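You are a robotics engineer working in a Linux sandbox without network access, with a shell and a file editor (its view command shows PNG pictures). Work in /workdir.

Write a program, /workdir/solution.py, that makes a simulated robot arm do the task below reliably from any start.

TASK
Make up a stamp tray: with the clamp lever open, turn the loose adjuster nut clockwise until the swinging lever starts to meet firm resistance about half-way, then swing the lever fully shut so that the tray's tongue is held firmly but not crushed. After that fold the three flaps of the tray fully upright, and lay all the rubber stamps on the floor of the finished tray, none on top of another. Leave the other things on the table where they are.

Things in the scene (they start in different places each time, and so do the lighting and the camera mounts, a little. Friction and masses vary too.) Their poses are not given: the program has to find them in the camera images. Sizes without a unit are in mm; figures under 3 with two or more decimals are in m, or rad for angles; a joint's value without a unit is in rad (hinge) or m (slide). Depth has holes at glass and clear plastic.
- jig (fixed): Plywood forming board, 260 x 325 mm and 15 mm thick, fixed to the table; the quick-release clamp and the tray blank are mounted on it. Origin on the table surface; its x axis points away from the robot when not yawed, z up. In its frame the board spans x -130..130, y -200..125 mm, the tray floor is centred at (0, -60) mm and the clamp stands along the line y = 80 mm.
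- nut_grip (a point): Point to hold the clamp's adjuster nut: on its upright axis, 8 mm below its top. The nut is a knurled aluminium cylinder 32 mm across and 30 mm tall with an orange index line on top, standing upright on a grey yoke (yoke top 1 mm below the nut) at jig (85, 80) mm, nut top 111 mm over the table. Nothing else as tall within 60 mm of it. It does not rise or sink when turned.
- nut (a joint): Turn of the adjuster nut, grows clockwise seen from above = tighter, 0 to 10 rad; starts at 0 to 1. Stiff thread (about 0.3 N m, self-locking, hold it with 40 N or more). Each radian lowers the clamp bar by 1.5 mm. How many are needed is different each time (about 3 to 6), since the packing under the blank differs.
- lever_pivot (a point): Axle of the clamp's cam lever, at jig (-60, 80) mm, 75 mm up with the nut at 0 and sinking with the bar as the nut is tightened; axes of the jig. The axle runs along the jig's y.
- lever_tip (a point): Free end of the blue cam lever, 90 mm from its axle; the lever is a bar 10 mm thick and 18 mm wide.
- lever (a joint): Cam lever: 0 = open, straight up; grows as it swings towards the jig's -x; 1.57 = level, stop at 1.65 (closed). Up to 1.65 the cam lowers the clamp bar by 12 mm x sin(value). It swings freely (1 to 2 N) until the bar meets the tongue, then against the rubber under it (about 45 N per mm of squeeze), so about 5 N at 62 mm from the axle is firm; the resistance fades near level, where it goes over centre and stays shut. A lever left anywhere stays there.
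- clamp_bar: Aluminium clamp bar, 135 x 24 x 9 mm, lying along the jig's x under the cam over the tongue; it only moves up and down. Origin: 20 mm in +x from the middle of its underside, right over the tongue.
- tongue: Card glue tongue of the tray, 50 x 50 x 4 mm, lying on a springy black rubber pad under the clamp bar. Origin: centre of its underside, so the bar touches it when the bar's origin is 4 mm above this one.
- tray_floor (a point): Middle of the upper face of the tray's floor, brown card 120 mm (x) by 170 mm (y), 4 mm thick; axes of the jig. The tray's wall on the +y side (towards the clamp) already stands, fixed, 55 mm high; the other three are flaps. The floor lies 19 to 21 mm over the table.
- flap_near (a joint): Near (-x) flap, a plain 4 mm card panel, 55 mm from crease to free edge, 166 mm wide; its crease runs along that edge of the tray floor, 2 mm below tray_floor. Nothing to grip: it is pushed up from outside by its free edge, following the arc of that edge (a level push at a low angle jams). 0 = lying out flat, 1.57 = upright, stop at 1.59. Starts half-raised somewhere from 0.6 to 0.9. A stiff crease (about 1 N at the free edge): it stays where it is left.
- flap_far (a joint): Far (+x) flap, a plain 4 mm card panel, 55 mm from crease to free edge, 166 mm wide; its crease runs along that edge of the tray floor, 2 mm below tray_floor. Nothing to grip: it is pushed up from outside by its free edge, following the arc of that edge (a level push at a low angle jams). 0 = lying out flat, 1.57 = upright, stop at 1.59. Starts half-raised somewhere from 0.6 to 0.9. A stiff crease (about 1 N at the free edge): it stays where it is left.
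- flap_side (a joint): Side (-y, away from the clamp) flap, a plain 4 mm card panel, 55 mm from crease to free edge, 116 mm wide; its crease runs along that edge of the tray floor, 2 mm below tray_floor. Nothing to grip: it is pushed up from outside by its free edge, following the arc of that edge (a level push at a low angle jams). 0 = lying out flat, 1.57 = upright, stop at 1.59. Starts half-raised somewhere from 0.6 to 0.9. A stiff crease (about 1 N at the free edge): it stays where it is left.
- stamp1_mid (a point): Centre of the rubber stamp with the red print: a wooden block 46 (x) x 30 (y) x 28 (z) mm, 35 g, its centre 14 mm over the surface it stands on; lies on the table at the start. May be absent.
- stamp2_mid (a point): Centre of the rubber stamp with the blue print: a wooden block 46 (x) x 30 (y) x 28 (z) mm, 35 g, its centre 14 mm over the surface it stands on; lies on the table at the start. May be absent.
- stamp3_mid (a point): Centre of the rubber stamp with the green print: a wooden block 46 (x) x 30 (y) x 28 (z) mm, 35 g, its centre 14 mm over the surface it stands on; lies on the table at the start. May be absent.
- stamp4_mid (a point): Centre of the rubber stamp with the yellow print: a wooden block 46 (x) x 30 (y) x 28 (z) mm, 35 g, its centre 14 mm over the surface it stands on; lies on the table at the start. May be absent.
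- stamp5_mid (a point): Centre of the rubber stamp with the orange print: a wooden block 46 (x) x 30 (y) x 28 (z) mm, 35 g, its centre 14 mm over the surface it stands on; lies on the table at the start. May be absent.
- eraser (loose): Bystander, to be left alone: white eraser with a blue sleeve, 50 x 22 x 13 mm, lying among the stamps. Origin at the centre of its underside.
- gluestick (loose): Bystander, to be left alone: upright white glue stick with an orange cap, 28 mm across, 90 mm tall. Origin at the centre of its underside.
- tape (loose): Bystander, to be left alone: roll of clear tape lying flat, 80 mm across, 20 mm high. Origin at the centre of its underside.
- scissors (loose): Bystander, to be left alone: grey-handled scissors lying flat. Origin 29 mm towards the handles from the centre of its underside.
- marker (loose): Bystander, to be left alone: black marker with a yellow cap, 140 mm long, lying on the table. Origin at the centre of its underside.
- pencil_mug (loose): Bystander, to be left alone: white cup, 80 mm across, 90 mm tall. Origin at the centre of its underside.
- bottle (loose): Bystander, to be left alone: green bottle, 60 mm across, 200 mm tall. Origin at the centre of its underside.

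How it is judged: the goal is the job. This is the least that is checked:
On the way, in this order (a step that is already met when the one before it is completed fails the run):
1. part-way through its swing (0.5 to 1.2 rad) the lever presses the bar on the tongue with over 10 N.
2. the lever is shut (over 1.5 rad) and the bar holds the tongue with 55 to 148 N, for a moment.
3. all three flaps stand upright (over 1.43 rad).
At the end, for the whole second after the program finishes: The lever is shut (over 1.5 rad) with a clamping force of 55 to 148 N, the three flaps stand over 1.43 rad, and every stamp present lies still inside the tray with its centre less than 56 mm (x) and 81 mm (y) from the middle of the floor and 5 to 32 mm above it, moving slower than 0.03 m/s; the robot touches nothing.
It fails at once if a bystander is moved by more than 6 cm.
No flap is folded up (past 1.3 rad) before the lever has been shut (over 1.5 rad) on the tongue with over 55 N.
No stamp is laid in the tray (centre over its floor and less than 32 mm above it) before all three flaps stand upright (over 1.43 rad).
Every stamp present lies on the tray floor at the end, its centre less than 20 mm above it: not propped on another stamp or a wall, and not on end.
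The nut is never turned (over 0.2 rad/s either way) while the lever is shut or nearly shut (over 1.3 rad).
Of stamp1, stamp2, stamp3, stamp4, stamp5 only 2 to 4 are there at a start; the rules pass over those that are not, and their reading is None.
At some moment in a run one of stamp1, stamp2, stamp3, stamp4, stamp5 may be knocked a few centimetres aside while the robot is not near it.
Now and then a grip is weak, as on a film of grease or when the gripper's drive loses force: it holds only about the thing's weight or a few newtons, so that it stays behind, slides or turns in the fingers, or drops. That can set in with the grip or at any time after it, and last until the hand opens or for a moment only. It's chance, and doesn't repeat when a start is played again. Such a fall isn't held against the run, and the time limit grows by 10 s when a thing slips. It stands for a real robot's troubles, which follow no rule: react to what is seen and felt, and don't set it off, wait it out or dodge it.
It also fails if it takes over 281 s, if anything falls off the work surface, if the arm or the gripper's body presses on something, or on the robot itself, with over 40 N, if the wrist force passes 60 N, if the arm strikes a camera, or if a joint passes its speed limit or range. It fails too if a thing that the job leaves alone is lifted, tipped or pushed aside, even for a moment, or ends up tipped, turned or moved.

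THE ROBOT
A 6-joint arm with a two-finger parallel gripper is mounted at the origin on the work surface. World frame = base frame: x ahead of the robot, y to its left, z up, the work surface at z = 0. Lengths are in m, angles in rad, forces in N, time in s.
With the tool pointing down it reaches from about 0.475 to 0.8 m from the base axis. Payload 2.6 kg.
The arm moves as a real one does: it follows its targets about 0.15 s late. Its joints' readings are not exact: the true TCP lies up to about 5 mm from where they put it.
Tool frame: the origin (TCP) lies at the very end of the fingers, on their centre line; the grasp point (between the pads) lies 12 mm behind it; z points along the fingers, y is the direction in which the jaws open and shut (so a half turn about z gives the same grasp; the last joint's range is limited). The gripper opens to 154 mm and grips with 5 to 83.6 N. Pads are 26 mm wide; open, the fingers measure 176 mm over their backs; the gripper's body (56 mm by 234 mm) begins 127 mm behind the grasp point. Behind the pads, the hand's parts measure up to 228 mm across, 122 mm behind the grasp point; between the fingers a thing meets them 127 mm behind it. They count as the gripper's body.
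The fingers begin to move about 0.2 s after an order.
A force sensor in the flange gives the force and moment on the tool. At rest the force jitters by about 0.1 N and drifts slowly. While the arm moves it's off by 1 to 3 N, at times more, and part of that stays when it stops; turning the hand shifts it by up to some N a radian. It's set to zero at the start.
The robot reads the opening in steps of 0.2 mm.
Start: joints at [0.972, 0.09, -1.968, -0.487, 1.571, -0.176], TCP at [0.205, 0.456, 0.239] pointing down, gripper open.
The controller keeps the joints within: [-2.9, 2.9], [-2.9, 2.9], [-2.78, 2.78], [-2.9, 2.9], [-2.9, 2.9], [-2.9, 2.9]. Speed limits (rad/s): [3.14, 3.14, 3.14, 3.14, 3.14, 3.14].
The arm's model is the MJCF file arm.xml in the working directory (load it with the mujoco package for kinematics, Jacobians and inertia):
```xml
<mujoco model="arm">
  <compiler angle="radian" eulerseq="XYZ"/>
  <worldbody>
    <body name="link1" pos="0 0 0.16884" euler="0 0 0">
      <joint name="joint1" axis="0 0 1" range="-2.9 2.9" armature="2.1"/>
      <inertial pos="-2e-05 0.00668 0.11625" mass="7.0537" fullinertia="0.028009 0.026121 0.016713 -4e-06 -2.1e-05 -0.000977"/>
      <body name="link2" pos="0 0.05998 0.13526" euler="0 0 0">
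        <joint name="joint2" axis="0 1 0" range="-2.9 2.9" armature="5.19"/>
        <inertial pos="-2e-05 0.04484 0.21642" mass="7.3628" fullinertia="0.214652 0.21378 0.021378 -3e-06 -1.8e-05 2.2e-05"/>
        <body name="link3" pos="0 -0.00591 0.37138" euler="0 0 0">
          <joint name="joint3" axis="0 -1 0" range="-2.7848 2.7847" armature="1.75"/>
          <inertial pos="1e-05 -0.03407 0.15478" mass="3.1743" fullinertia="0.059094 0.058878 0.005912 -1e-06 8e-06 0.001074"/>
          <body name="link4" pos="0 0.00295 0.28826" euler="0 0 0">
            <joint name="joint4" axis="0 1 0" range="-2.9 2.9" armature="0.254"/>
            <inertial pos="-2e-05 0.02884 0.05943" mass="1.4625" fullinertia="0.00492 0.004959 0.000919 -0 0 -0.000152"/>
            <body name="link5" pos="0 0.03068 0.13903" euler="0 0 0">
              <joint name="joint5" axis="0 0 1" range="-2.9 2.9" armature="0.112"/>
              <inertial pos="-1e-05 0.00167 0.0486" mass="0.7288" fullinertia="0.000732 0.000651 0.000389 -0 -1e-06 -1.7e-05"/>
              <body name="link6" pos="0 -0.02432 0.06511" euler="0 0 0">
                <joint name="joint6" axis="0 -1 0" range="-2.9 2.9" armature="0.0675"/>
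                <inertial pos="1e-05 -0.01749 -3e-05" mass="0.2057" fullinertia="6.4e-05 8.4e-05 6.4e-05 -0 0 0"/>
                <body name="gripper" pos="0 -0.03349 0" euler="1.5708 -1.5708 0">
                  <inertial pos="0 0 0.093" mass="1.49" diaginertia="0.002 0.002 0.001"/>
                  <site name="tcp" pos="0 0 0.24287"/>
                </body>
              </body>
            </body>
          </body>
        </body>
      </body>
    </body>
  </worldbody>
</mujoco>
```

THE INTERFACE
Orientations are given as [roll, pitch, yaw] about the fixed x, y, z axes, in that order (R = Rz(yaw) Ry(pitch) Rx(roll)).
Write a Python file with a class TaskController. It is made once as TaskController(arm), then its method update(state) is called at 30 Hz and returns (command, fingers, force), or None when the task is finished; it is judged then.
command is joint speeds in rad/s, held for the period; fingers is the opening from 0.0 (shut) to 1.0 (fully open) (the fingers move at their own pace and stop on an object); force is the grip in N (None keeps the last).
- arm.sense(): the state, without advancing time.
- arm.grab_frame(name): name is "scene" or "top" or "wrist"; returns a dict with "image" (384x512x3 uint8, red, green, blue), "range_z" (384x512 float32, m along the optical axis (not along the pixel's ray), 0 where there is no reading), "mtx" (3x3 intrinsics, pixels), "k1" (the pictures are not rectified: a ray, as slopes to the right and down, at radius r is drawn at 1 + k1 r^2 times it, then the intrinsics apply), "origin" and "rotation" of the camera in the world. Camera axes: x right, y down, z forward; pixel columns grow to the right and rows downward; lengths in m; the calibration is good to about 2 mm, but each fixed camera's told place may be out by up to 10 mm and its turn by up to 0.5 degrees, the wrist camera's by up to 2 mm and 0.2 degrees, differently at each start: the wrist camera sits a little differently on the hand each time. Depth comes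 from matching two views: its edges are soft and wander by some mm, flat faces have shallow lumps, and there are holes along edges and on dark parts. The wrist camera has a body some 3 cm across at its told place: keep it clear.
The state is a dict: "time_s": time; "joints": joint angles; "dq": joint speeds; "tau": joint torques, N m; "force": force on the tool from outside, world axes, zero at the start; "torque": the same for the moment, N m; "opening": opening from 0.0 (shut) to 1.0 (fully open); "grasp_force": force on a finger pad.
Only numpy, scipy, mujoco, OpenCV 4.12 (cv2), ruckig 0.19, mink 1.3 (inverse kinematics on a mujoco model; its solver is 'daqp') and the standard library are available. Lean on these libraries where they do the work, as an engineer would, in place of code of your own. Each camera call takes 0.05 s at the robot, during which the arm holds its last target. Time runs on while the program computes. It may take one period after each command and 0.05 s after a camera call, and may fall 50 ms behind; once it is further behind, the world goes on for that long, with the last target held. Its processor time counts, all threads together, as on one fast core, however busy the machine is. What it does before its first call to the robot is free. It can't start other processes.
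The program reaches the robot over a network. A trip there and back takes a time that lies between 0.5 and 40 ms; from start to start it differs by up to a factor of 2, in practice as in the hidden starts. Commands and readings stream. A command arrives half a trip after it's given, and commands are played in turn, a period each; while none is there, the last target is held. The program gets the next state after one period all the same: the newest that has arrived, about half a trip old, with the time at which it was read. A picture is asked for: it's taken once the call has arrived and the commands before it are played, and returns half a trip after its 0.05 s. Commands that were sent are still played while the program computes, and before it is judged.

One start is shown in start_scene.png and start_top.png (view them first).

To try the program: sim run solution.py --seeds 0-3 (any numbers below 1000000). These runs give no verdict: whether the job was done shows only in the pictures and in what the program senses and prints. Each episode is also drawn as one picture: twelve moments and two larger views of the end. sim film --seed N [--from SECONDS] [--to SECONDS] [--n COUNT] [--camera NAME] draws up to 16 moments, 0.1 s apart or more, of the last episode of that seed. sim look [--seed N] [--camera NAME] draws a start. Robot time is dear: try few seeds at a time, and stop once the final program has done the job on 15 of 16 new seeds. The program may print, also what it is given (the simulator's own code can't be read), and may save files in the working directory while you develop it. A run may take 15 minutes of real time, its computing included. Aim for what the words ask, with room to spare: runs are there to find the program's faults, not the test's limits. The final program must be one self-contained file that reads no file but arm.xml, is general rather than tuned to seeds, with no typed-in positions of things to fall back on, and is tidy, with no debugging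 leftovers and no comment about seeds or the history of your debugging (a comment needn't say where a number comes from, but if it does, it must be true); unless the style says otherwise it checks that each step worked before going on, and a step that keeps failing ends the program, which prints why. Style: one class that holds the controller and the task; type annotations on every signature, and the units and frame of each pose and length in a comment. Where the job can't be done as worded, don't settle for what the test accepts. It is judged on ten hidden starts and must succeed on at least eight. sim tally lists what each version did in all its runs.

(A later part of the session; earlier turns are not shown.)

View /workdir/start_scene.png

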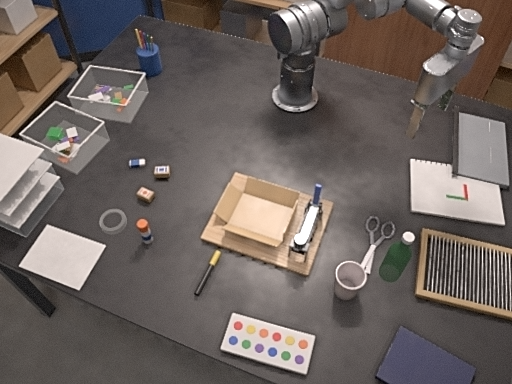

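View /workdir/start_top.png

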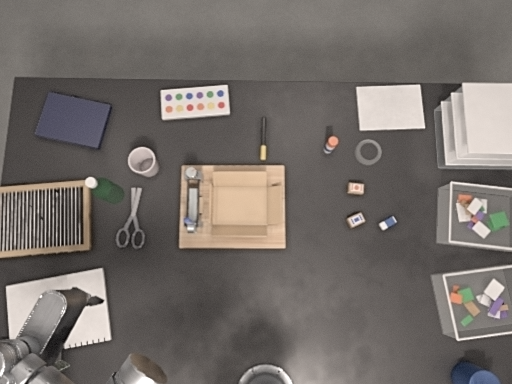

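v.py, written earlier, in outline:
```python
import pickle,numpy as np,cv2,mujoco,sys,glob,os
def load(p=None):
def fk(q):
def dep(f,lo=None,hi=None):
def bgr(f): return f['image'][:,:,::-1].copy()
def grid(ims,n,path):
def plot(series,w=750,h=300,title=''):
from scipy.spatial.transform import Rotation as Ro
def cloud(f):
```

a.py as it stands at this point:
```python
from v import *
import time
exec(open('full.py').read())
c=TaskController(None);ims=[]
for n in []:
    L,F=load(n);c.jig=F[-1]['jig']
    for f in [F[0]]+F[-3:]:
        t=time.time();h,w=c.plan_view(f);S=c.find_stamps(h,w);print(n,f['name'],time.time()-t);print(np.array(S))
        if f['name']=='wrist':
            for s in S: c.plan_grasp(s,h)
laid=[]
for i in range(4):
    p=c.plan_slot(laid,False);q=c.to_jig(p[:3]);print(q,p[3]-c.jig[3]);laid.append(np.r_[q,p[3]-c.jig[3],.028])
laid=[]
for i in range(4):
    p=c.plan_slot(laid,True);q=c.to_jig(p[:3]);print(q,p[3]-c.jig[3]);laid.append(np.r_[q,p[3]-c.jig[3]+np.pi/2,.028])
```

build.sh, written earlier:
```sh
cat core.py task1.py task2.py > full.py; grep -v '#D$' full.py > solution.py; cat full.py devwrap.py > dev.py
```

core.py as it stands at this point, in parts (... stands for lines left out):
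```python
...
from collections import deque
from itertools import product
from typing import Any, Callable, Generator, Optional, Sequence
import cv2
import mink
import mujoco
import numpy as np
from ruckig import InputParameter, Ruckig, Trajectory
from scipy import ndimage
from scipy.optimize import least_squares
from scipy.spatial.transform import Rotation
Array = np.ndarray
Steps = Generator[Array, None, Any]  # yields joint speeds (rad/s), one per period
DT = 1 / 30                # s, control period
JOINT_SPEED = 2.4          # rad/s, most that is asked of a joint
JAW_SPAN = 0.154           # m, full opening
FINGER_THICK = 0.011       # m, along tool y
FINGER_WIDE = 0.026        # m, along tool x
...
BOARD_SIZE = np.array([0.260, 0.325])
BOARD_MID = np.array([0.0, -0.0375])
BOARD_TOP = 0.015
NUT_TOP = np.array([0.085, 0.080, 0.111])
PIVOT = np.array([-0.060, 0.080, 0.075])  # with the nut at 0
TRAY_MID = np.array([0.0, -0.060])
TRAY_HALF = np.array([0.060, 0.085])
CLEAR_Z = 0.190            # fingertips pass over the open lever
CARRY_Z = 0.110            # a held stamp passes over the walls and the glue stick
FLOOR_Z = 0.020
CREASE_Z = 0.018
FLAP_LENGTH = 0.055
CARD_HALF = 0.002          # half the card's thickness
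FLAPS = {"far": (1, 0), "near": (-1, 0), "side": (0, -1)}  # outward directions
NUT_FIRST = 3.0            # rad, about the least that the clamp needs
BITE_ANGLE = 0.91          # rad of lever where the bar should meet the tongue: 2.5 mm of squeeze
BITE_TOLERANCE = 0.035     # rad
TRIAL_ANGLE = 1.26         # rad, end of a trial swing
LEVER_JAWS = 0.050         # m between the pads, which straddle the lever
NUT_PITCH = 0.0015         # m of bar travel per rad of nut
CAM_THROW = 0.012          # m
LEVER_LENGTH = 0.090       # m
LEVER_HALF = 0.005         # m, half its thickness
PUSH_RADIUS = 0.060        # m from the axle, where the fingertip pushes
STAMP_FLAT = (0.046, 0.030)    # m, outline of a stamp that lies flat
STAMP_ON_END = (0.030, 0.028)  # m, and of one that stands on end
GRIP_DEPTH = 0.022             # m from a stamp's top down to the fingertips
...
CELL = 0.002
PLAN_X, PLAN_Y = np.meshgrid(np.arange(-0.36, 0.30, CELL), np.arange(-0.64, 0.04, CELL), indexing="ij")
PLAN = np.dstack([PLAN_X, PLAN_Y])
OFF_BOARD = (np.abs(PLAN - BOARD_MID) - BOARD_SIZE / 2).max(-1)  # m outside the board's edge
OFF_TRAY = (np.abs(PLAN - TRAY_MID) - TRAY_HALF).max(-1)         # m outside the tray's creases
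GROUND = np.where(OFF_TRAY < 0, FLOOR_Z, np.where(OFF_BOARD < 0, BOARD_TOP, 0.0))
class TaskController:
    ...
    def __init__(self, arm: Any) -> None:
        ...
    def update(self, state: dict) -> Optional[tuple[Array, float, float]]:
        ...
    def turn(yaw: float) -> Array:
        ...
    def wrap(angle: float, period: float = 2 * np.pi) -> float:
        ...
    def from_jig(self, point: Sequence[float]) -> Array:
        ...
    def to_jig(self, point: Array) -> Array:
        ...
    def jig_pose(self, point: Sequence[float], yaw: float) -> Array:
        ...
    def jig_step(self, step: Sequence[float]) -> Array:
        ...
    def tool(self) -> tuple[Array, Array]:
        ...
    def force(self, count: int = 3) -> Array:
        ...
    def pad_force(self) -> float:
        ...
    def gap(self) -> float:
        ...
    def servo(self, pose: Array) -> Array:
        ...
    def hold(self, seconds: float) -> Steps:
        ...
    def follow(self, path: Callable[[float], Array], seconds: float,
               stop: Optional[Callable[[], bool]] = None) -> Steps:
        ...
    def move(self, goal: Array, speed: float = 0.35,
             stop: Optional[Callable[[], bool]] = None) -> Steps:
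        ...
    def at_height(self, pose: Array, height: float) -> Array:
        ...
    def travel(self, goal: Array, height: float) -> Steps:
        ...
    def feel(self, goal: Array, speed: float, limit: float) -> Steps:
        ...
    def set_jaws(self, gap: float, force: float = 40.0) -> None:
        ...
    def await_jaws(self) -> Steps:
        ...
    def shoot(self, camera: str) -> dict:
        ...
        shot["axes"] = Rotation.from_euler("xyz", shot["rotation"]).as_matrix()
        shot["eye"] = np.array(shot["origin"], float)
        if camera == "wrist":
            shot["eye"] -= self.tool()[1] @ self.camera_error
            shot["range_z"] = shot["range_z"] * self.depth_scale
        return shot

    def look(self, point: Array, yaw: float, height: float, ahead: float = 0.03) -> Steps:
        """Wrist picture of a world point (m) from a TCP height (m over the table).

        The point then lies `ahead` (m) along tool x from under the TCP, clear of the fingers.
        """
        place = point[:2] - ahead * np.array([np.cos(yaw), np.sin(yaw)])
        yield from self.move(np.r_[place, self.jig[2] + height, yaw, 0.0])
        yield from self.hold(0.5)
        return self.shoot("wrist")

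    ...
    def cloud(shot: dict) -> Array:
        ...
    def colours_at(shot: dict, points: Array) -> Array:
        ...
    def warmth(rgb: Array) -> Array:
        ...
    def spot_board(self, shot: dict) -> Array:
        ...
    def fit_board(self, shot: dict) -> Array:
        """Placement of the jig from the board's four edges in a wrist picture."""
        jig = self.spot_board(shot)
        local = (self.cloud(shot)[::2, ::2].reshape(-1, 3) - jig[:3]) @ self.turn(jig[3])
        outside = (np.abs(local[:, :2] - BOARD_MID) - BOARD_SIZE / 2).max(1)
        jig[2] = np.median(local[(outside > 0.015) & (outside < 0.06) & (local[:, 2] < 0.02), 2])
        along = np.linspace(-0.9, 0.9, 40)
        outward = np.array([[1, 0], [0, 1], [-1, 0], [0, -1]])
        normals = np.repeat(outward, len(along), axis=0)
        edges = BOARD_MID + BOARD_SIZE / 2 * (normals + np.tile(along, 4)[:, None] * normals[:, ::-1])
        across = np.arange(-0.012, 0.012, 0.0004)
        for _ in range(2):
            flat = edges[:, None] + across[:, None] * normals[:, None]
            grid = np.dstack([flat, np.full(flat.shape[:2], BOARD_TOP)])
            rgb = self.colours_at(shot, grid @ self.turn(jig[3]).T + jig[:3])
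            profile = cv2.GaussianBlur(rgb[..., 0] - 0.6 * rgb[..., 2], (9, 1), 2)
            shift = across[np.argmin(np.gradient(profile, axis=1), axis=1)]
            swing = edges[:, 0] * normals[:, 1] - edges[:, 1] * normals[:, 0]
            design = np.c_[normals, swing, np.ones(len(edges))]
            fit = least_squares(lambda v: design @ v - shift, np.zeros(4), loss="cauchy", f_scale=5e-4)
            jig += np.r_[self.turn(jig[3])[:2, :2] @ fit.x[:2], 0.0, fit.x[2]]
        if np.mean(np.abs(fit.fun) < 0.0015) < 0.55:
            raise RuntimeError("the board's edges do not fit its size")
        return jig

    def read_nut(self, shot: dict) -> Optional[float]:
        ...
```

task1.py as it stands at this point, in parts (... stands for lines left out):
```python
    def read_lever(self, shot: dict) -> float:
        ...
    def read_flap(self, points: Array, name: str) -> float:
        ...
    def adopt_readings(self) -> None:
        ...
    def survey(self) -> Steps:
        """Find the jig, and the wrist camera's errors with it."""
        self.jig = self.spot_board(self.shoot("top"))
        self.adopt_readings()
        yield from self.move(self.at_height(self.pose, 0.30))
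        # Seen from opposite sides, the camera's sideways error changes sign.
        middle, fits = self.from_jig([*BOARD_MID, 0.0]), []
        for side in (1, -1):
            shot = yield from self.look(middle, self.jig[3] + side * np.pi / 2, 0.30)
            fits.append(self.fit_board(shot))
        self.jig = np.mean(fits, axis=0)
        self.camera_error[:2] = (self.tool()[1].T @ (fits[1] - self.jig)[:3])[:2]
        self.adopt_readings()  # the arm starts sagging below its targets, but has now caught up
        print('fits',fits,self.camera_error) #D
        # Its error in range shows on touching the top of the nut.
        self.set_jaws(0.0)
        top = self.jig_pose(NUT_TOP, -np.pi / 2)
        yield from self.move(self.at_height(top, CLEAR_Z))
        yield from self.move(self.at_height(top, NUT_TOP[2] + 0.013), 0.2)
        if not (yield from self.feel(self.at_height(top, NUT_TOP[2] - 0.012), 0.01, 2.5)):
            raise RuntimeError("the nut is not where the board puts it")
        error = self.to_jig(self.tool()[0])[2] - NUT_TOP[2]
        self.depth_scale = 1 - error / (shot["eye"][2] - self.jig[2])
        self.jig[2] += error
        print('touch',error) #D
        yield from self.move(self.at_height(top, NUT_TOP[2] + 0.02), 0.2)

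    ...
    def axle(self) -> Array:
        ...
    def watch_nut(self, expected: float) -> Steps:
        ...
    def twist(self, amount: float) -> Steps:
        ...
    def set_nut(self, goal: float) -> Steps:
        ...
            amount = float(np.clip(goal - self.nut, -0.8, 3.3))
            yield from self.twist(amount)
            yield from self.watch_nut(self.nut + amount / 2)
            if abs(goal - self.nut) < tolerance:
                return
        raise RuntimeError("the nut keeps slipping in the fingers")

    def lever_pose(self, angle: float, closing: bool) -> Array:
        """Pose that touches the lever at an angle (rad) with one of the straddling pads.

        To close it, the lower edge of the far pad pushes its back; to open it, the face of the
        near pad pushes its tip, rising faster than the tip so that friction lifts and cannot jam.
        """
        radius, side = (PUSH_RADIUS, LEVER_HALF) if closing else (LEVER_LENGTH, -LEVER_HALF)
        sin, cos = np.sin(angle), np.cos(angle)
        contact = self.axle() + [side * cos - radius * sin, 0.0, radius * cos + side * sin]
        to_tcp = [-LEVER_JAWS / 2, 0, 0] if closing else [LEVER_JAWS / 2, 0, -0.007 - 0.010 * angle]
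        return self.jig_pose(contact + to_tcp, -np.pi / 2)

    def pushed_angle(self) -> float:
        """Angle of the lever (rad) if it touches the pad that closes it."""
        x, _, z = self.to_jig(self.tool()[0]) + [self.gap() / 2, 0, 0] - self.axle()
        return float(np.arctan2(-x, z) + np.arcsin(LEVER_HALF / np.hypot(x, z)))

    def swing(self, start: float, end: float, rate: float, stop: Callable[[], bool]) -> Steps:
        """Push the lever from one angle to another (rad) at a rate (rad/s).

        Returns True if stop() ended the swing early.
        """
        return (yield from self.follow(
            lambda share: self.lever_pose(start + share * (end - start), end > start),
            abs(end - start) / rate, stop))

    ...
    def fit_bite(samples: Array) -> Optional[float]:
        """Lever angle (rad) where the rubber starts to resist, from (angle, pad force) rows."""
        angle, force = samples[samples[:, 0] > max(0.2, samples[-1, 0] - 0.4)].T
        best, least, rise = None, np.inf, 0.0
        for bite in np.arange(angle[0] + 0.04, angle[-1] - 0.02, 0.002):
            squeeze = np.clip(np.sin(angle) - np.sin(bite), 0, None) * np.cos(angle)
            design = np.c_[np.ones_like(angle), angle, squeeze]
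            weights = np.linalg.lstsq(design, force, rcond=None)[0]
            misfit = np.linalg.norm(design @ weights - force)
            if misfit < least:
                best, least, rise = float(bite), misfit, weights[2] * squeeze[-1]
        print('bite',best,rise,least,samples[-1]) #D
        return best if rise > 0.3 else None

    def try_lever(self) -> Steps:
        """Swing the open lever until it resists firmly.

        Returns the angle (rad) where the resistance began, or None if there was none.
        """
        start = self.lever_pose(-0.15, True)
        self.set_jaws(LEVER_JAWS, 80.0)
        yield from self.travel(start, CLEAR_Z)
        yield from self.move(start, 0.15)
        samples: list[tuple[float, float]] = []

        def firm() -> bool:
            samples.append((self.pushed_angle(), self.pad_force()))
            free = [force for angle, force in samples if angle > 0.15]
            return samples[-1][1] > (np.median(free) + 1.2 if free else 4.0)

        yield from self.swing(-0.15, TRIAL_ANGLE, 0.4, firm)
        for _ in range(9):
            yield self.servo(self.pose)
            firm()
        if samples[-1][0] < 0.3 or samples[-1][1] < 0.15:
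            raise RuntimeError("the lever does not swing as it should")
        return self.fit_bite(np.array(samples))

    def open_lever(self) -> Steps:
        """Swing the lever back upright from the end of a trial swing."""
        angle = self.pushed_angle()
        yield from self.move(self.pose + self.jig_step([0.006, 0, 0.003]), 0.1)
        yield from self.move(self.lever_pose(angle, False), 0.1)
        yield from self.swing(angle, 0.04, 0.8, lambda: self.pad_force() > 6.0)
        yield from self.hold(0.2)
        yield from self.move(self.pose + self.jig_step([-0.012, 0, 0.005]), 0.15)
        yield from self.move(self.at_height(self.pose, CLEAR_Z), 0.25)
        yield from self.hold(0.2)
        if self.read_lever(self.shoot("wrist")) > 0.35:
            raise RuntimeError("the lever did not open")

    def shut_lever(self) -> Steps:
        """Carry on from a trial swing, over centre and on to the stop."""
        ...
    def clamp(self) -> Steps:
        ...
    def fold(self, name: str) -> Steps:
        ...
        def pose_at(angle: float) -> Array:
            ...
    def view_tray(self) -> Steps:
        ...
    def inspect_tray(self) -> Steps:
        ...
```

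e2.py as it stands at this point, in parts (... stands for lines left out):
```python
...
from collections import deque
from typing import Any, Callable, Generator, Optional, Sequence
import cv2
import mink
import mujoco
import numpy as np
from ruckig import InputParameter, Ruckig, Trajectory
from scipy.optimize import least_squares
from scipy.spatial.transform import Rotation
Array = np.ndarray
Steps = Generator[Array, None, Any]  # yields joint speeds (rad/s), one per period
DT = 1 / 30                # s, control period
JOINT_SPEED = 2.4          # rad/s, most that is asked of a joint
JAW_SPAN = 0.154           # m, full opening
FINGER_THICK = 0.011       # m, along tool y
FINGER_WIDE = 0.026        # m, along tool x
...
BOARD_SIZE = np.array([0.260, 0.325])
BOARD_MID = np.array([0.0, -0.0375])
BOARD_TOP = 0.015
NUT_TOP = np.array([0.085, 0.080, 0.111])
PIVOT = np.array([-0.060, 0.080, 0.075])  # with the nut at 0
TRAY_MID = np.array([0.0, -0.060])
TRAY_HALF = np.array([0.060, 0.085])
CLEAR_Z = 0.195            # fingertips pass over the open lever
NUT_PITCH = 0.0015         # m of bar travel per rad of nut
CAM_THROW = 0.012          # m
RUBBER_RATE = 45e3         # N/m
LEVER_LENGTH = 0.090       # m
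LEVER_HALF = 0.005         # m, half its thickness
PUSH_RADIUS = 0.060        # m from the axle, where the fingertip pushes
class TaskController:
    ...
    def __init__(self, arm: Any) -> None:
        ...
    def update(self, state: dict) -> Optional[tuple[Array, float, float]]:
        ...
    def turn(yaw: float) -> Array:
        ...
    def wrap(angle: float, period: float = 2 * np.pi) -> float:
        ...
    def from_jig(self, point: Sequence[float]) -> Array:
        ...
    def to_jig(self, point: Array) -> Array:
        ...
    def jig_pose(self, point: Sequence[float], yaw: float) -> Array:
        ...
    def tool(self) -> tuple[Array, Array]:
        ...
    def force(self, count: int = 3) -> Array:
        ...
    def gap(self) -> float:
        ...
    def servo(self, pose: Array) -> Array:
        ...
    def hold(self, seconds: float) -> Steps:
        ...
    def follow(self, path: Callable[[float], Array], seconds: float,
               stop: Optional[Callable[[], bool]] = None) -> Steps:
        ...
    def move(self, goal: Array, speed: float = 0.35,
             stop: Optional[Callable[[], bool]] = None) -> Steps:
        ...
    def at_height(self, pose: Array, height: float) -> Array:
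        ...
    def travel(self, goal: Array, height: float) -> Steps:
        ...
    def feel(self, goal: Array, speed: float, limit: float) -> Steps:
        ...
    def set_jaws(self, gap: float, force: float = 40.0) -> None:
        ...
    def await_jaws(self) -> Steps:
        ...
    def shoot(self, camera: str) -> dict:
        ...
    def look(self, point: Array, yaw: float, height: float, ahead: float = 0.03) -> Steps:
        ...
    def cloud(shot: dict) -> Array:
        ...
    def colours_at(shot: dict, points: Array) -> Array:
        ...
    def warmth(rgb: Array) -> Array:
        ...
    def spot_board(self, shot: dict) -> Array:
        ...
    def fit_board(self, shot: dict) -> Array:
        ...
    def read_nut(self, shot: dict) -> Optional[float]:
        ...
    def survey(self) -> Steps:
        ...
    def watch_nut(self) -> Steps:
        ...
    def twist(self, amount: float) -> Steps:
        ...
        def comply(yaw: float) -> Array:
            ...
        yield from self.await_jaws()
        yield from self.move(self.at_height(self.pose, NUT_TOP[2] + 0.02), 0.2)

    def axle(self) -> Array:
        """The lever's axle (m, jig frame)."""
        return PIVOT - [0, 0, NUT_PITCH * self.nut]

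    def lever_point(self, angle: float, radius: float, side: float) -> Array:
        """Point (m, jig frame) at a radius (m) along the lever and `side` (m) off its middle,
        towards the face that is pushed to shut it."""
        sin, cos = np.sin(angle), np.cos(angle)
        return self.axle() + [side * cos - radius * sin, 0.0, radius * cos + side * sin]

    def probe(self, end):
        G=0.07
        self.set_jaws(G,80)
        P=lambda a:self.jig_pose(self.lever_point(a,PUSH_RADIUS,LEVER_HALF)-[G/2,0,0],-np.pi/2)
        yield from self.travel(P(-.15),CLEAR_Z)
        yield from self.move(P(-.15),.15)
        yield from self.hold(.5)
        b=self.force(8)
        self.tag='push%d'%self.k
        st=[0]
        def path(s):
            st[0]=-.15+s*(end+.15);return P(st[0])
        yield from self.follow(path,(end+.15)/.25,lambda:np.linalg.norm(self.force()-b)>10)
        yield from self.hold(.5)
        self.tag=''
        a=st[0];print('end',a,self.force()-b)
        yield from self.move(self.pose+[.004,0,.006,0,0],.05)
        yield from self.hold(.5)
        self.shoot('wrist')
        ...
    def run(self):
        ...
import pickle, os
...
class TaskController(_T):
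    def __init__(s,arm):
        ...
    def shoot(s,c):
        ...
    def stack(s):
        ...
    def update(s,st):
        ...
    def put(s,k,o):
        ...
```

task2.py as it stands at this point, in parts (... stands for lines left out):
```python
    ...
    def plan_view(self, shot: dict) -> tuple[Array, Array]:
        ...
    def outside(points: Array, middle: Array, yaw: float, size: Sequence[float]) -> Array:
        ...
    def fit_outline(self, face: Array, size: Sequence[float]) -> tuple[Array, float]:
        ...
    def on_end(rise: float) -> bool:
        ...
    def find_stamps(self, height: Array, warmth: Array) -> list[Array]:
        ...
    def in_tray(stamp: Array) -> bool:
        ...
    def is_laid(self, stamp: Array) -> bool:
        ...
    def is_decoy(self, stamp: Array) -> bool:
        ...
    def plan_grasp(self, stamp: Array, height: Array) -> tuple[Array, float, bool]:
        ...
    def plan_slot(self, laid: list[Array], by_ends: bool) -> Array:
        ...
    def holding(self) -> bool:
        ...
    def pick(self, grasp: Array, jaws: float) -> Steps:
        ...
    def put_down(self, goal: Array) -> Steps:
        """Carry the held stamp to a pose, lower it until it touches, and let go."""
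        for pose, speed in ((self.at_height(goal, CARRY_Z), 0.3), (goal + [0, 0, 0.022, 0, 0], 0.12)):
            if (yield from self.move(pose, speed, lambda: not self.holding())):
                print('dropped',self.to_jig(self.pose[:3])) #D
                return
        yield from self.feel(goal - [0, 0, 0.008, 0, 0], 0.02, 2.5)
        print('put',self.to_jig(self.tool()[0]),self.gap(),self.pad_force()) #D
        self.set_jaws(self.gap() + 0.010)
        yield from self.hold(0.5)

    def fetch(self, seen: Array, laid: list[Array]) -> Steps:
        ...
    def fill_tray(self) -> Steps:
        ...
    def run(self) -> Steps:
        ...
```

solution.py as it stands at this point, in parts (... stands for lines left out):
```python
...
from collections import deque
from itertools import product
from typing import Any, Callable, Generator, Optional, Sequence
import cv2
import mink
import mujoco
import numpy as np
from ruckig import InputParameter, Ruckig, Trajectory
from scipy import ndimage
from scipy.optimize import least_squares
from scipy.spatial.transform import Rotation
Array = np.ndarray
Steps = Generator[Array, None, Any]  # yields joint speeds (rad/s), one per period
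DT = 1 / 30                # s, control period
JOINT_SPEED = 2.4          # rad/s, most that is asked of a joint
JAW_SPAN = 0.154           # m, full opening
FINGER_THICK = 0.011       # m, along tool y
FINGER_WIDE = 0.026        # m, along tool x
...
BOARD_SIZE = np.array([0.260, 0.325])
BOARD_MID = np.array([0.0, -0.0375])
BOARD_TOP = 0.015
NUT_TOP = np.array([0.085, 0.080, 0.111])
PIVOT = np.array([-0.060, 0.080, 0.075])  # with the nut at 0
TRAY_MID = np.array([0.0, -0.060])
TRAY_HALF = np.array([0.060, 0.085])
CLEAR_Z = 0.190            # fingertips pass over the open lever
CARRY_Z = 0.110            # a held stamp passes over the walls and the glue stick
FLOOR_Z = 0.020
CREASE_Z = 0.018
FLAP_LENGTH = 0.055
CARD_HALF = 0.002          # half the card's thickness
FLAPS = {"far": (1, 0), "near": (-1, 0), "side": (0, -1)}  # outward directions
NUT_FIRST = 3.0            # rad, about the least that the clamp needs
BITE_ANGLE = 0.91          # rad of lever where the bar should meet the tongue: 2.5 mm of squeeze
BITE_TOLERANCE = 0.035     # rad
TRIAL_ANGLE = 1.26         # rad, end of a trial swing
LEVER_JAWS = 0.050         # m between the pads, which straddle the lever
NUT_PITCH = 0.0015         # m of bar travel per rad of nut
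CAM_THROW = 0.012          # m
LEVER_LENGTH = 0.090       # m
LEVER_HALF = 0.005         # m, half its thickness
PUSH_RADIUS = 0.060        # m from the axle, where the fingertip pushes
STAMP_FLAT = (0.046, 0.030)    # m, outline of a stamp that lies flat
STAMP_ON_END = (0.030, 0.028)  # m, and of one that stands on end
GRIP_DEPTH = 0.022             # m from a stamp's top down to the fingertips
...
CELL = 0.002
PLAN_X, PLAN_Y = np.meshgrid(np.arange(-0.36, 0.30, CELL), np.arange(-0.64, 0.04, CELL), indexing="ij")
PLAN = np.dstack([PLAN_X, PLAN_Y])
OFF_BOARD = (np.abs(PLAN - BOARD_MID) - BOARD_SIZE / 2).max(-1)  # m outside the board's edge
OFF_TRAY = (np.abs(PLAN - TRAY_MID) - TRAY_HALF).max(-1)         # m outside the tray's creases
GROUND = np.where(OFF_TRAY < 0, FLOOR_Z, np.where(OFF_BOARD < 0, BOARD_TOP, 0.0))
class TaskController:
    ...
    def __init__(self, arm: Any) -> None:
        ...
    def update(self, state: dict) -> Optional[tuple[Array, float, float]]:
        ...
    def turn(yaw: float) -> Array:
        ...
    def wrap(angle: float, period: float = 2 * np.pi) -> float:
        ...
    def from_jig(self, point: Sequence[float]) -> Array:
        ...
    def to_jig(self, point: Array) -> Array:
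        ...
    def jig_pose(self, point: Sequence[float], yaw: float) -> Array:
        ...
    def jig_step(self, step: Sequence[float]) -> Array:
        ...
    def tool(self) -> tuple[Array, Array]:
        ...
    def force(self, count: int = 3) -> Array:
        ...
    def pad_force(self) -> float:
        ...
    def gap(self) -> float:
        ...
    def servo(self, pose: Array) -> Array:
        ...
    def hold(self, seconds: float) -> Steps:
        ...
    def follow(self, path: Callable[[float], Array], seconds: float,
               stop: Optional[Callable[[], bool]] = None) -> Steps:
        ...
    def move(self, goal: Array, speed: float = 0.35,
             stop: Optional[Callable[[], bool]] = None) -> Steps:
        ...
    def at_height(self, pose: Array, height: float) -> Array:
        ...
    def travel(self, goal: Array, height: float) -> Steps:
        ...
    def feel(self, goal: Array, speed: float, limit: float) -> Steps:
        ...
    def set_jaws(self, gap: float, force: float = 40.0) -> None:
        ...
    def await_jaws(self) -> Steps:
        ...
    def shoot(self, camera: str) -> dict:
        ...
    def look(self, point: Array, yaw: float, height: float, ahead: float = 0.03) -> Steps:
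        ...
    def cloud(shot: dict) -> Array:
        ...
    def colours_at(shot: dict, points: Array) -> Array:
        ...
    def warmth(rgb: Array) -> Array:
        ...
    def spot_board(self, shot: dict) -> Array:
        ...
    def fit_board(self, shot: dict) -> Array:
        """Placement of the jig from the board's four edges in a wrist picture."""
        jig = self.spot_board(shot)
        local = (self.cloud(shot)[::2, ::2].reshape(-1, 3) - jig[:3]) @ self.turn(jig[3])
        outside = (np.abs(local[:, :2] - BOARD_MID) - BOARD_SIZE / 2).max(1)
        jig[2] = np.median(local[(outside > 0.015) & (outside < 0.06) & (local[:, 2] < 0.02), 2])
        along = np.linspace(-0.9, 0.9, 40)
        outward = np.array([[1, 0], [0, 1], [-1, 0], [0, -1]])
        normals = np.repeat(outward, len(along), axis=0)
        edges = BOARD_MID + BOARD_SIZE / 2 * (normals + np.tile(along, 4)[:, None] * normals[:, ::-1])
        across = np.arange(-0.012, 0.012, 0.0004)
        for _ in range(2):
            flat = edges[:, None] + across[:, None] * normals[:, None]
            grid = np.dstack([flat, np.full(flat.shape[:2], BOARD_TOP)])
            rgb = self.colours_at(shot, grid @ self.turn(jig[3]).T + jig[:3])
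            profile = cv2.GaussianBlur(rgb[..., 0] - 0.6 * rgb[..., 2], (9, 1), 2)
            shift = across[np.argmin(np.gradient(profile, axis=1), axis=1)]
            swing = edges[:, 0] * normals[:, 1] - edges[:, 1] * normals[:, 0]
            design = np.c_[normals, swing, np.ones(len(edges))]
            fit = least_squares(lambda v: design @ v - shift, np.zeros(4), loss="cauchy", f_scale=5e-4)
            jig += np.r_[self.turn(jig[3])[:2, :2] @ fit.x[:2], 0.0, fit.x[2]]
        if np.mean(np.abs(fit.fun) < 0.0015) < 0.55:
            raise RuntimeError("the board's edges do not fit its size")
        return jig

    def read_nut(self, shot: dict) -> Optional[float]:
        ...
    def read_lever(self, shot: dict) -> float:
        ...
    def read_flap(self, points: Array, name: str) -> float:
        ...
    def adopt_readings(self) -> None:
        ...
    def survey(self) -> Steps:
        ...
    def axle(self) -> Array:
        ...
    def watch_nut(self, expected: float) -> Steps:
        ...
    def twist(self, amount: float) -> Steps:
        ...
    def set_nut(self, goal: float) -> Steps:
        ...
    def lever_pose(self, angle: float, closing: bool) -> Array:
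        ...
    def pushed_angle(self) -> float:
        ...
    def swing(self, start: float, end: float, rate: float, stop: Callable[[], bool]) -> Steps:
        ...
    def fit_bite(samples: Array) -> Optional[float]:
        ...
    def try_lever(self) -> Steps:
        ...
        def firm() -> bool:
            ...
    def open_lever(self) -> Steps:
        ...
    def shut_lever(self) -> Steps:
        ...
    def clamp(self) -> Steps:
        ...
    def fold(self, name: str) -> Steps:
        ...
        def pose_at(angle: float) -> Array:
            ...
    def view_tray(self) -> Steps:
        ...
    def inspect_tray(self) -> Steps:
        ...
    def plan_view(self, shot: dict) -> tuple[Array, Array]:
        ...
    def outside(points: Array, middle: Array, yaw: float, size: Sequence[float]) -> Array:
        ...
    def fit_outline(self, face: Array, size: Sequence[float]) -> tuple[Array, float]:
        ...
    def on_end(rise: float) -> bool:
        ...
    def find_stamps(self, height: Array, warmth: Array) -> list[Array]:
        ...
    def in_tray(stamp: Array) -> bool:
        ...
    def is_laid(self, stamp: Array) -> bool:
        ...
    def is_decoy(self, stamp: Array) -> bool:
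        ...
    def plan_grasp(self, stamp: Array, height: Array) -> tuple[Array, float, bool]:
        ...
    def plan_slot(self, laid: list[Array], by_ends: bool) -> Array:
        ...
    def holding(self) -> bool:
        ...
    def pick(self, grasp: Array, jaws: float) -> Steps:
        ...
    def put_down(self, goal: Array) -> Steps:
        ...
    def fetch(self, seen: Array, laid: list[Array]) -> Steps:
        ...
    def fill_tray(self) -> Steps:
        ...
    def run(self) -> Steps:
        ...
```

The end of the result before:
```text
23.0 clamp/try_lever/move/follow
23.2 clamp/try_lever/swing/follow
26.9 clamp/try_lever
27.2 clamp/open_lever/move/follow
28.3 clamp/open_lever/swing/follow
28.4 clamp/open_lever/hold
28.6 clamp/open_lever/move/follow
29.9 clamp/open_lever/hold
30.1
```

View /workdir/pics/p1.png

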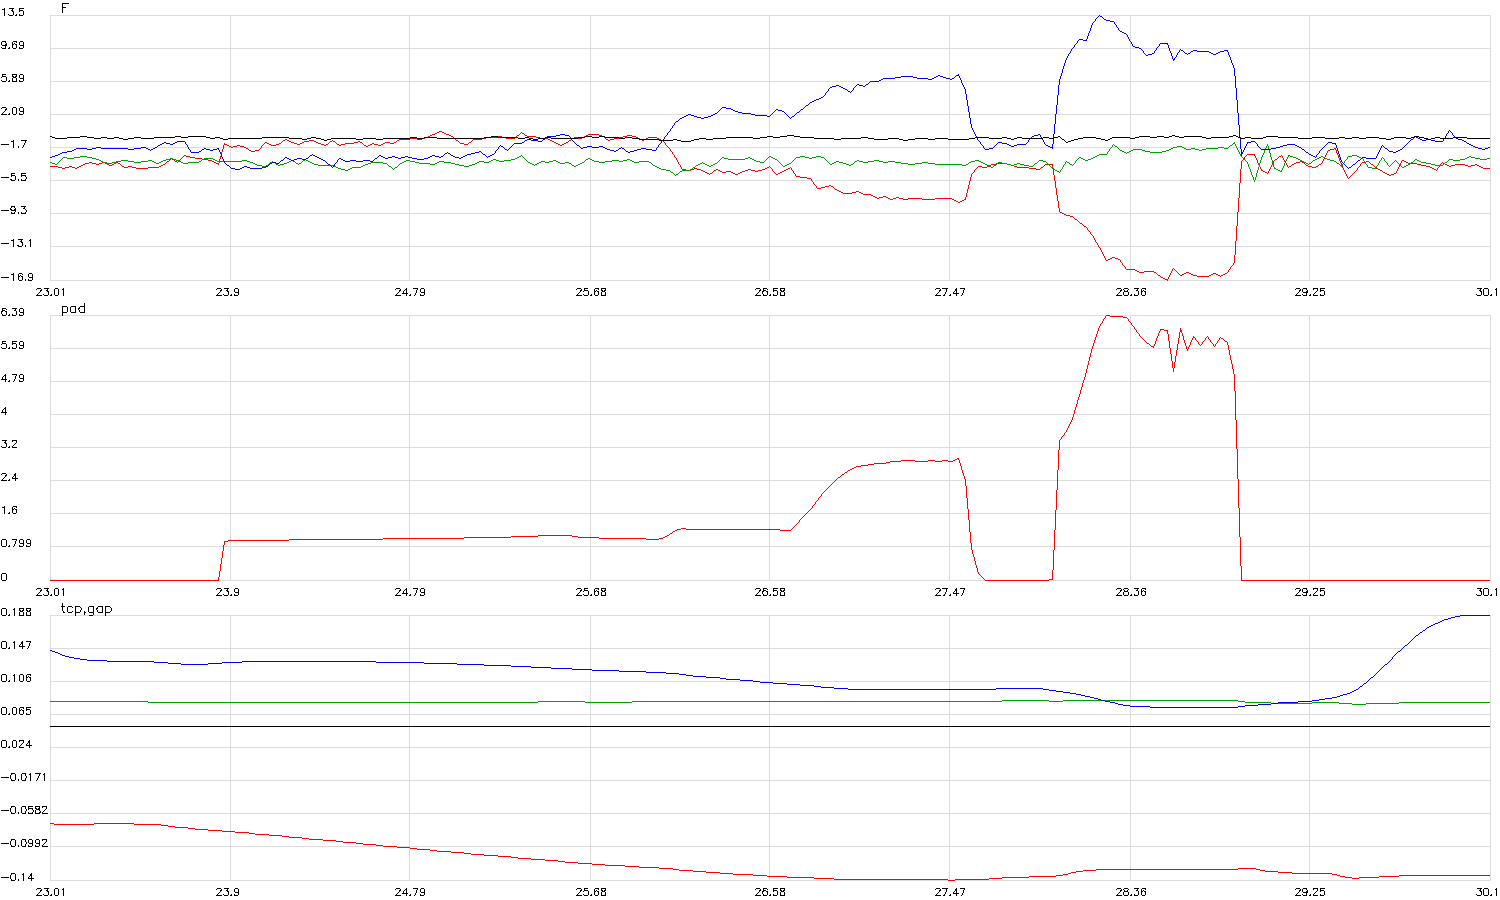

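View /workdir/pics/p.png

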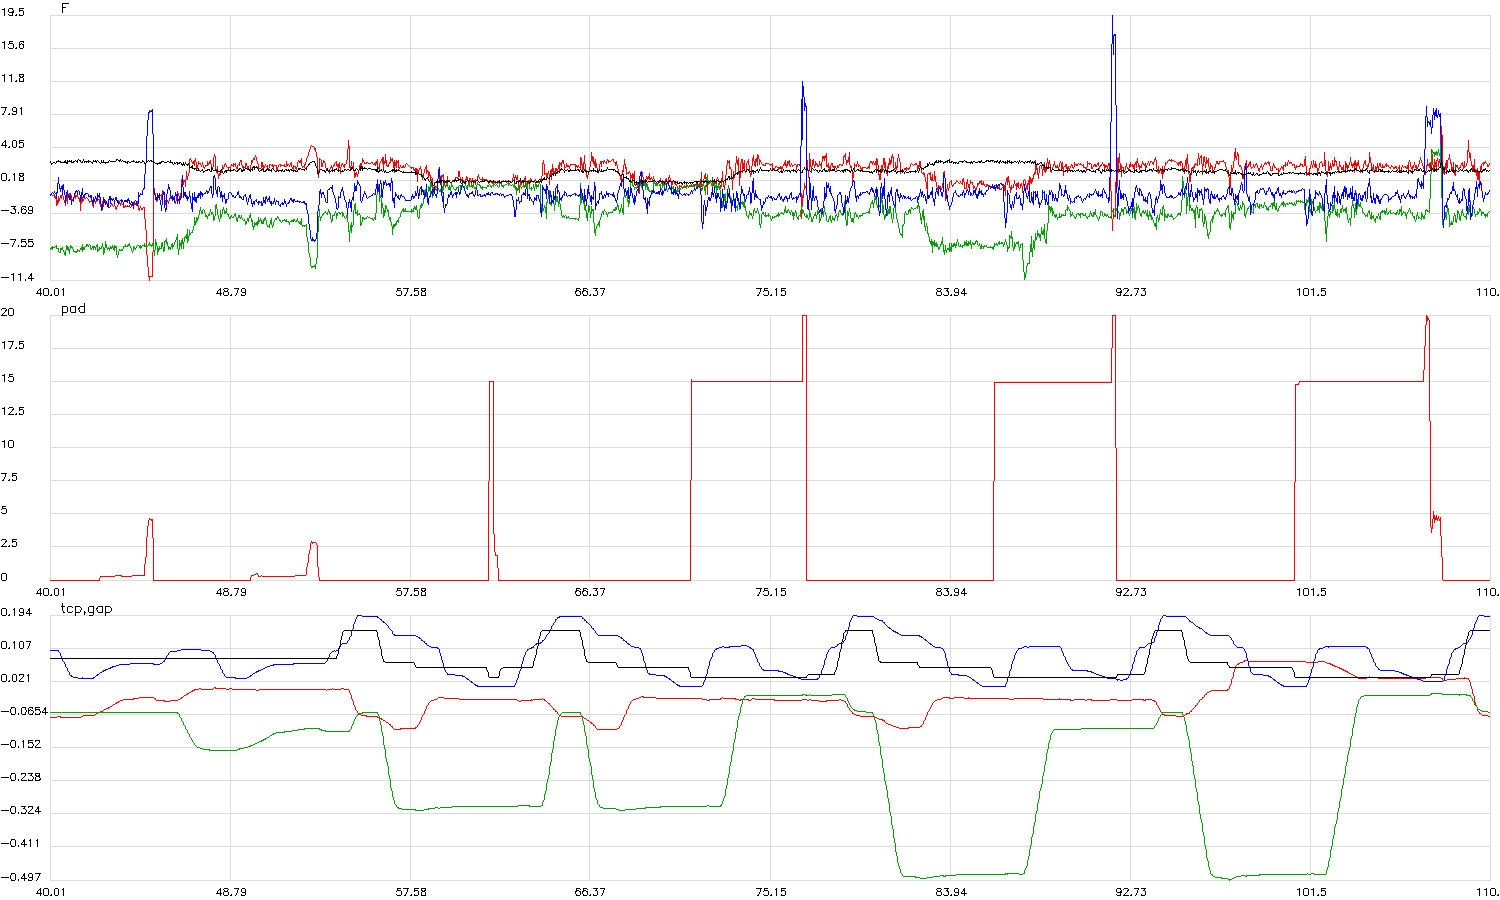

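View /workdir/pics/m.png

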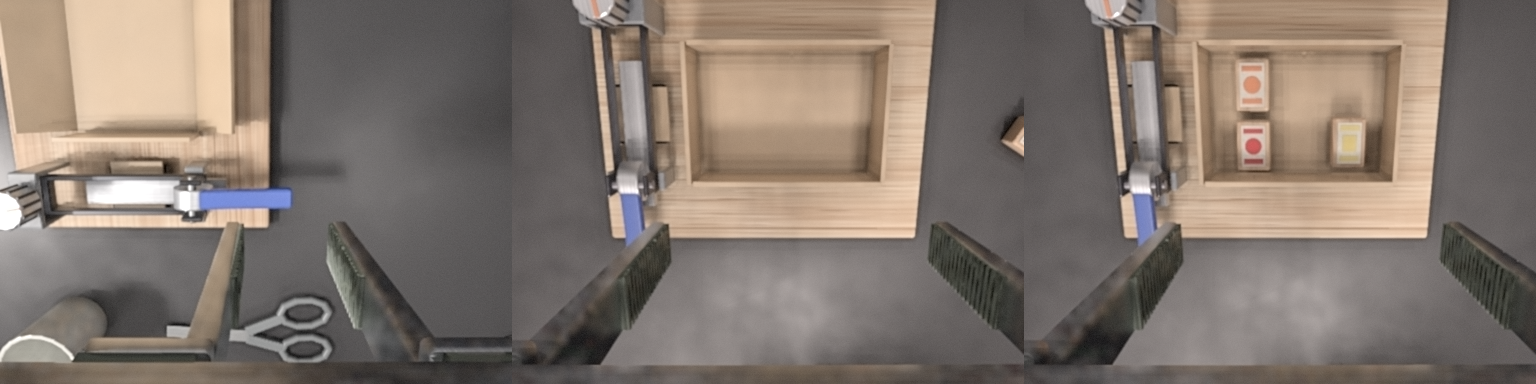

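```bash
cd /workdir; cat > a.py <<'E'
from v import *
src=open('full.py').read().replace("        if np.mean(np.abs(fit.fun)","        print('   ',fit.x[3].round(4),[np.percentile((shift*1e3).reshape(4,-1)[i],[15,50,85]).round(1).tolist() for i in range(4)]);self.pr=rgb\n        if np.mean(np.abs(fit.fun)")
exec(src)
c=TaskController(None);ims=[]
for n in sorted(glob.glob('data/r*')):
    L,F=load(n);print(n)
    for f in F[1:3]:
        j=c.fit_board(f);print(j)
        if '3927' in n or '3511' in n:
            c.jig=j;g=np.mgrid[-.15:.15:.0007,-.145:.22:.0007];G=np.dstack([-g[0],-g[1],0*g[0]+.015])
            ims.append(c.colours_at(f,c.from_jig(G))[:,:,::-1].astype(np.uint8))
grid(ims,2,'pics/m.png')
E
python a.py
```

View /workdir/pics/m.png

```text
data/r351161.pkl
    0.0 [[-0.4, -0.0, -0.0], [3.2, 3.2, 3.2], [-0.4, -0.0, -0.0], [-3.6, -0.0, 0.4]]
[ 0.5534  0.1495 -0.0026 -0.0963]
    -0.0001 [[-0.0, -0.0, -0.0], [-0.4, -0.4, 9.2], [-0.4, -0.0, -0.0], [-0.4, -0.0, -0.0]]
[ 0.553   0.1544 -0.0027 -0.0963]
data/r357246.pkl
    -0.0 [[-0.4, -0.0, -0.0], [-0.4, 0.4, 0.8], [-0.1, -0.0, -0.0], [-0.0, -0.0, 0.4]]
[ 0.5662  0.123  -0.005  -0.1553]
    -0.0 [[-0.0, -0.0, 0.1], [-0.4, -0.0, 0.8], [-0.0, -0.0, -0.0], [-0.0, -0.0, -0.0]]
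[ 0.5652  0.1228 -0.0052 -0.154 ]
data/r367400.pkl
    -0.0008 [[-0.8, -0.8, -0.8], [-0.8, -0.4, 6.8], [-0.8, -0.8, -0.8], [-1.2, 0.8, 1.6]]
[ 0.5619  0.1484 -0.0017 -0.0757]
    -0.0008 [[-0.8, -0.8, -0.8], [-1.2, -0.8, 8.5], [-0.8, -0.8, -0.4], [-1.2, -0.8, -0.8]]
[ 0.559   0.1449 -0.0019 -0.0756]
data/r370306.pkl
    0.001 [[0.8, 0.8, 0.8], [1.2, 1.2, 1.2], [0.8, 0.8, 0.8], [1.2, 4.0, 4.4]]
[ 0.5405  0.1039 -0.0071 -0.1527]
    0.0009 [[0.8, 0.8, 0.8], [0.8, 0.8, 2.8], [0.8, 0.8, 0.8], [0.8, 0.8, 1.2]]
[ 0.5374  0.1076 -0.007  -0.1532]
data/r382870.pkl
    -0.0003 [[-0.4, -0.4, -0.0], [-1.6, -0.8, 0.4], [-0.4, -0.4, -0.0], [-1.2, 2.0, 2.8]]
[ 0.5322  0.1002 -0.0019  0.0445]
    -0.0003 [[-0.4, -0.4, -0.0], [-0.8, -0.4, 0.5], [-0.4, -0.4, -0.0], [-0.4, -0.4, -0.0]]
[ 0.5317  0.101  -0.0021  0.0449]
data/r392798.pkl
    -0.0004 [[-0.8, -0.4, -0.0], [-1.2, -0.4, 0.8], [-0.4, -0.4, -0.4], [-5.6, -0.8, -0.0]]
[ 0.5502  0.1041 -0.0008 -0.0382]
    -0.0004 [[-0.4, -0.4, -0.0], [-0.9, -0.4, 1.9], [-0.4, -0.4, -0.4], [-0.4, -0.4, -0.4]]
[ 0.5486  0.1097 -0.0009 -0.0379]
```

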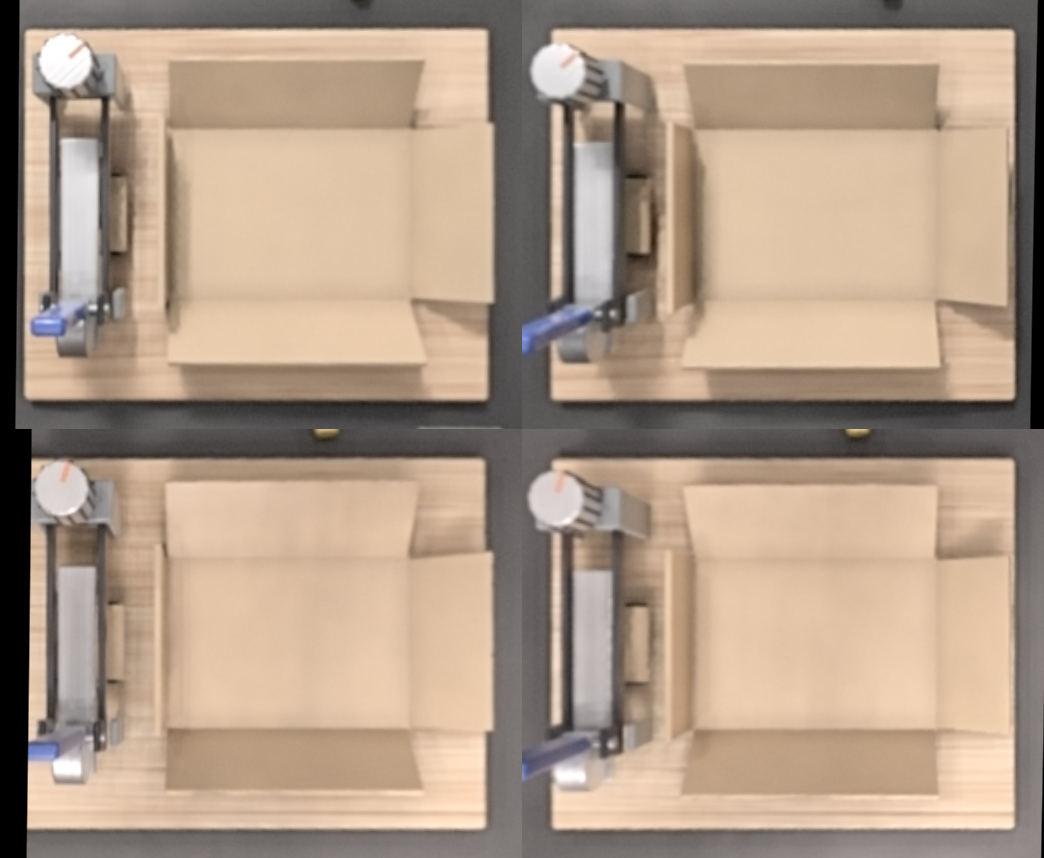

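```bash
cd /workdir; python - <<'E'
s=open('core.py').read()
s=s.replace("along = np.linspace(-0.9, 0.9, 40)","along = np.linspace(-0.94, 0.94, 50)")
s=s.replace("""        across = np.arange(-0.012""","""        in_view = (normals[:, 1] >= 0) | (np.abs(edges[:, 0]) > 0.075)  # the side flap may overhang
        edges, normals = edges[in_view], normals[in_view]
        across = np.arange(-0.012""")
s=s.replace("height: float, ahead: float = 0.03)","height: float, ahead: float)")
open('core.py','w').write(s)
s=open('task1.py').read()
s=s.replace("side * np.pi / 2, 0.30)","side * np.pi / 2, 0.31, 0.0)")
a=s.index("    def lever_pose");b=s.index("    def pushed_angle")
s=s[:a]+'''    def lever_point(self, angle: float, radius: float, side: float) -> Array:
        """Point (m, jig frame) of the lever at an angle (rad): `radius` (m) from the axle and
        `side` (m) off its middle, towards the face that lies on top when it is shut."""
        sin, cos = np.sin(angle), np.cos(angle)
        return self.axle() + [side * cos - radius * sin, 0.0, radius * cos + side * sin]

    def closing_pose(self, angle: float) -> Array:
        """Pose in which the fingers straddle the lever and the far pad's edge pushes its back."""
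        contact = self.lever_point(angle, PUSH_RADIUS, LEVER_HALF)
        return self.jig_pose(contact - [LEVER_JAWS / 2, 0, 0], -np.pi / 2)

    def opening_pose(self, angle: float) -> Array:
        """Pose in which the back of the shut fingers pushes the lever's tip.

        The fingers rise faster than the tip, so that friction lifts it and cannot jam it.
        """
        contact = self.lever_point(angle, LEVER_LENGTH, -LEVER_HALF if angle < 0.8 else 0.0)
        return self.jig_pose(contact - [FINGER_THICK, 0, 0.007 + 0.012 * angle], -np.pi / 2)

'''.replace("-LEVER_HALF if angle < 0.8 else 0.0","-LEVER_HALF")+s[b:]
s=s.replace("""lambda share: self.lever_pose(start + share * (end - start), end > start),
            abs(end - start) / rate, stop))""","""lambda share: pose_at(start + share * (end - start)), abs(end - start) / rate, stop))""")
s=s.replace("""        return (yield from self.follow(
            lambda share: pose_at""","""        pose_at = self.closing_pose if end > start else self.opening_pose
        return (yield from self.follow(
            lambda share: pose_at""")
s=s.replace("self.lever_pose(-0.15, True)","self.closing_pose(-0.15)")
a=s.index("        angle = self.pushed_angle()\n        yield from self.move(self.pose + self.jig_step([0.006");b=s.index("        yield from self.move(self.at_height(self.pose, CLEAR_Z), 0.25)\n        yield from self.hold(0.2)\n        if self.read")
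s=s[:a]+'''        angle = self.pushed_angle()
        beyond = self.opening_pose(angle) + self.jig_step([-0.008, 0, 0])
        over_tip = self.lever_point(angle, LEVER_LENGTH, LEVER_HALF)[2] + 0.015
        yield from self.move(self.at_height(self.pose, over_tip), 0.15)
        self.set_jaws(0.0)
        yield from self.move(self.at_height(beyond, over_tip), 0.1)
        if (yield from self.feel(beyond, 0.08, 10.0)):
            raise RuntimeError("the fingers are blocked beside the lever")
        yield from self.move(self.opening_pose(angle), 0.05)
        yield from self.swing(angle, 0.06, 0.8, lambda: np.linalg.norm(self.force(2)) > 30)
        yield from self.hold(0.2)
        yield from self.move(self.pose + self.jig_step([-0.015, 0, 0.005]), 0.15)
'''+s[b:]
s=s.replace("samples[-1, 0] - 0.4)","samples[-1, 0] - 0.3)").replace("best if rise > 0.3","best if rise > 0.55")
s=s.replace("""        if self.read_lever(self.shoot("wrist")) > 0.35:""","""        print('open',self.read_lever(self.shoot("wrist"))) #D
        if self.read_lever(self.shoot("wrist")) > 0.35:""")
open('task1.py','w').write(s)
s=open('task2.py').read()
s=s.replace("goal - [0, 0, 0.008, 0, 0]","goal - [0, 0, 0.004, 0, 0]")
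open('task2.py','w').write(s)
E
sh build.sh; sim run dev.py --seeds 7-9
```

```text
seed 7: ran (106.09 s, 0.06 s of it while the program computed)
  peaks (forces smoothed over 0.04 s; joint_speed as a share of its limit): {'wrist_N': 23.91, 'joint_speed': 0.61}
  printed:
    data/r351161.pkl
    fits [array([ 0.554 ,  0.1528, -0.0028, -0.0965]), array([ 0.5527,  0.1546, -0.0027, -0.0965])] [-0.0008  0.0008  0.    ]
    touch 0.0007428567924684937
    nut 0.8343905990864968 11.2833
    nut 2.839970593991188 20.7083
    bite 1.1139760443701787 1.6090192068214617 0.10824682984133542 [1.2335 2.9079]
    open 0.06351559285247738
    nut 3.8066199926207154 41.7917
    bite 0.9108095279474879 2.1889897863768644 0.2157245094326144 [1.0059 3.5753]
    shut 1.629504360992843 5.64383561242721 1.5854326314864675
    far -4.744269916881483e-06
    near 0.0015790801770142332
    side 0.00022672481941681671
    flaps [1.5728 1.5689 1.5987] 75.3917
    laid [] strays 2
    grasp [ 0.062  -0.434   0.0282  0.1047  0.0282] 0.008 0.055999999999999994 False [0. 0.]
    grip 0.029836003110419902 14.957448542118073
    put [-0.0268 -0.0155  0.0256] 0.029836003110419902 14.960977882146835
    flaps [1.5779 1.5683 1.5987] 90.1
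    laid [[-0.026, -0.014, 0.047, 3.089, 0.027]] strays 1
    grasp [-0.128  -0.436   0.0282  0.0524  0.0282] 0.008 0.055999999999999994 False [0. 0.]
    grip 0.029986689994815966 14.878107458353043
    put [-0.0268 -0.1035  0.025 ] 0.029986689994815966 14.89520475268364
    flaps [1.5751 1.5691 1.6012] 104.6167
    laid [[-0.026, -0.014, 0.047, 0.052, 0.027], [-0.025, -0.104, 0.047, 3.089, 0.027]] strays 0
    Done: 2 stamps lie in the tray.
seed 8: ran (4.42 s)
  peaks (forces smoothed over 0.04 s; joint_speed as a share of its limit): {'wrist_N': 3.65, 'joint_speed': 0.35}
  printed:
    data/r389311.pkl
    Stopped at 3 s: the board's edges do not fit its size
seed 9: ran (16.58 s)
  peaks (forces smoothed over 0.04 s; joint_speed as a share of its limit): {'wrist_N': 40.92, 'joint_speed': 0.55}
  printed:
    data/r370345.pkl
    fits [array([0.534 , 0.0665, 0.0026, 0.0529]), array([0.5289, 0.0898, 0.0025, 0.0515])] [-0.0118  0.0021  0.    ]
    touch -0.004575377935648911
    nut 0.6479170252719428 11.8583
    Stopped at 15 s: the fingers are blocked beside the nut
seed 7 drawn, picture: /workdir/pics/film_12_7.png
seed 8 drawn, picture: /workdir/pics/film_12_8.png
seed 9 drawn, picture: /workdir/pics/film_12_9.png
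3 run
```

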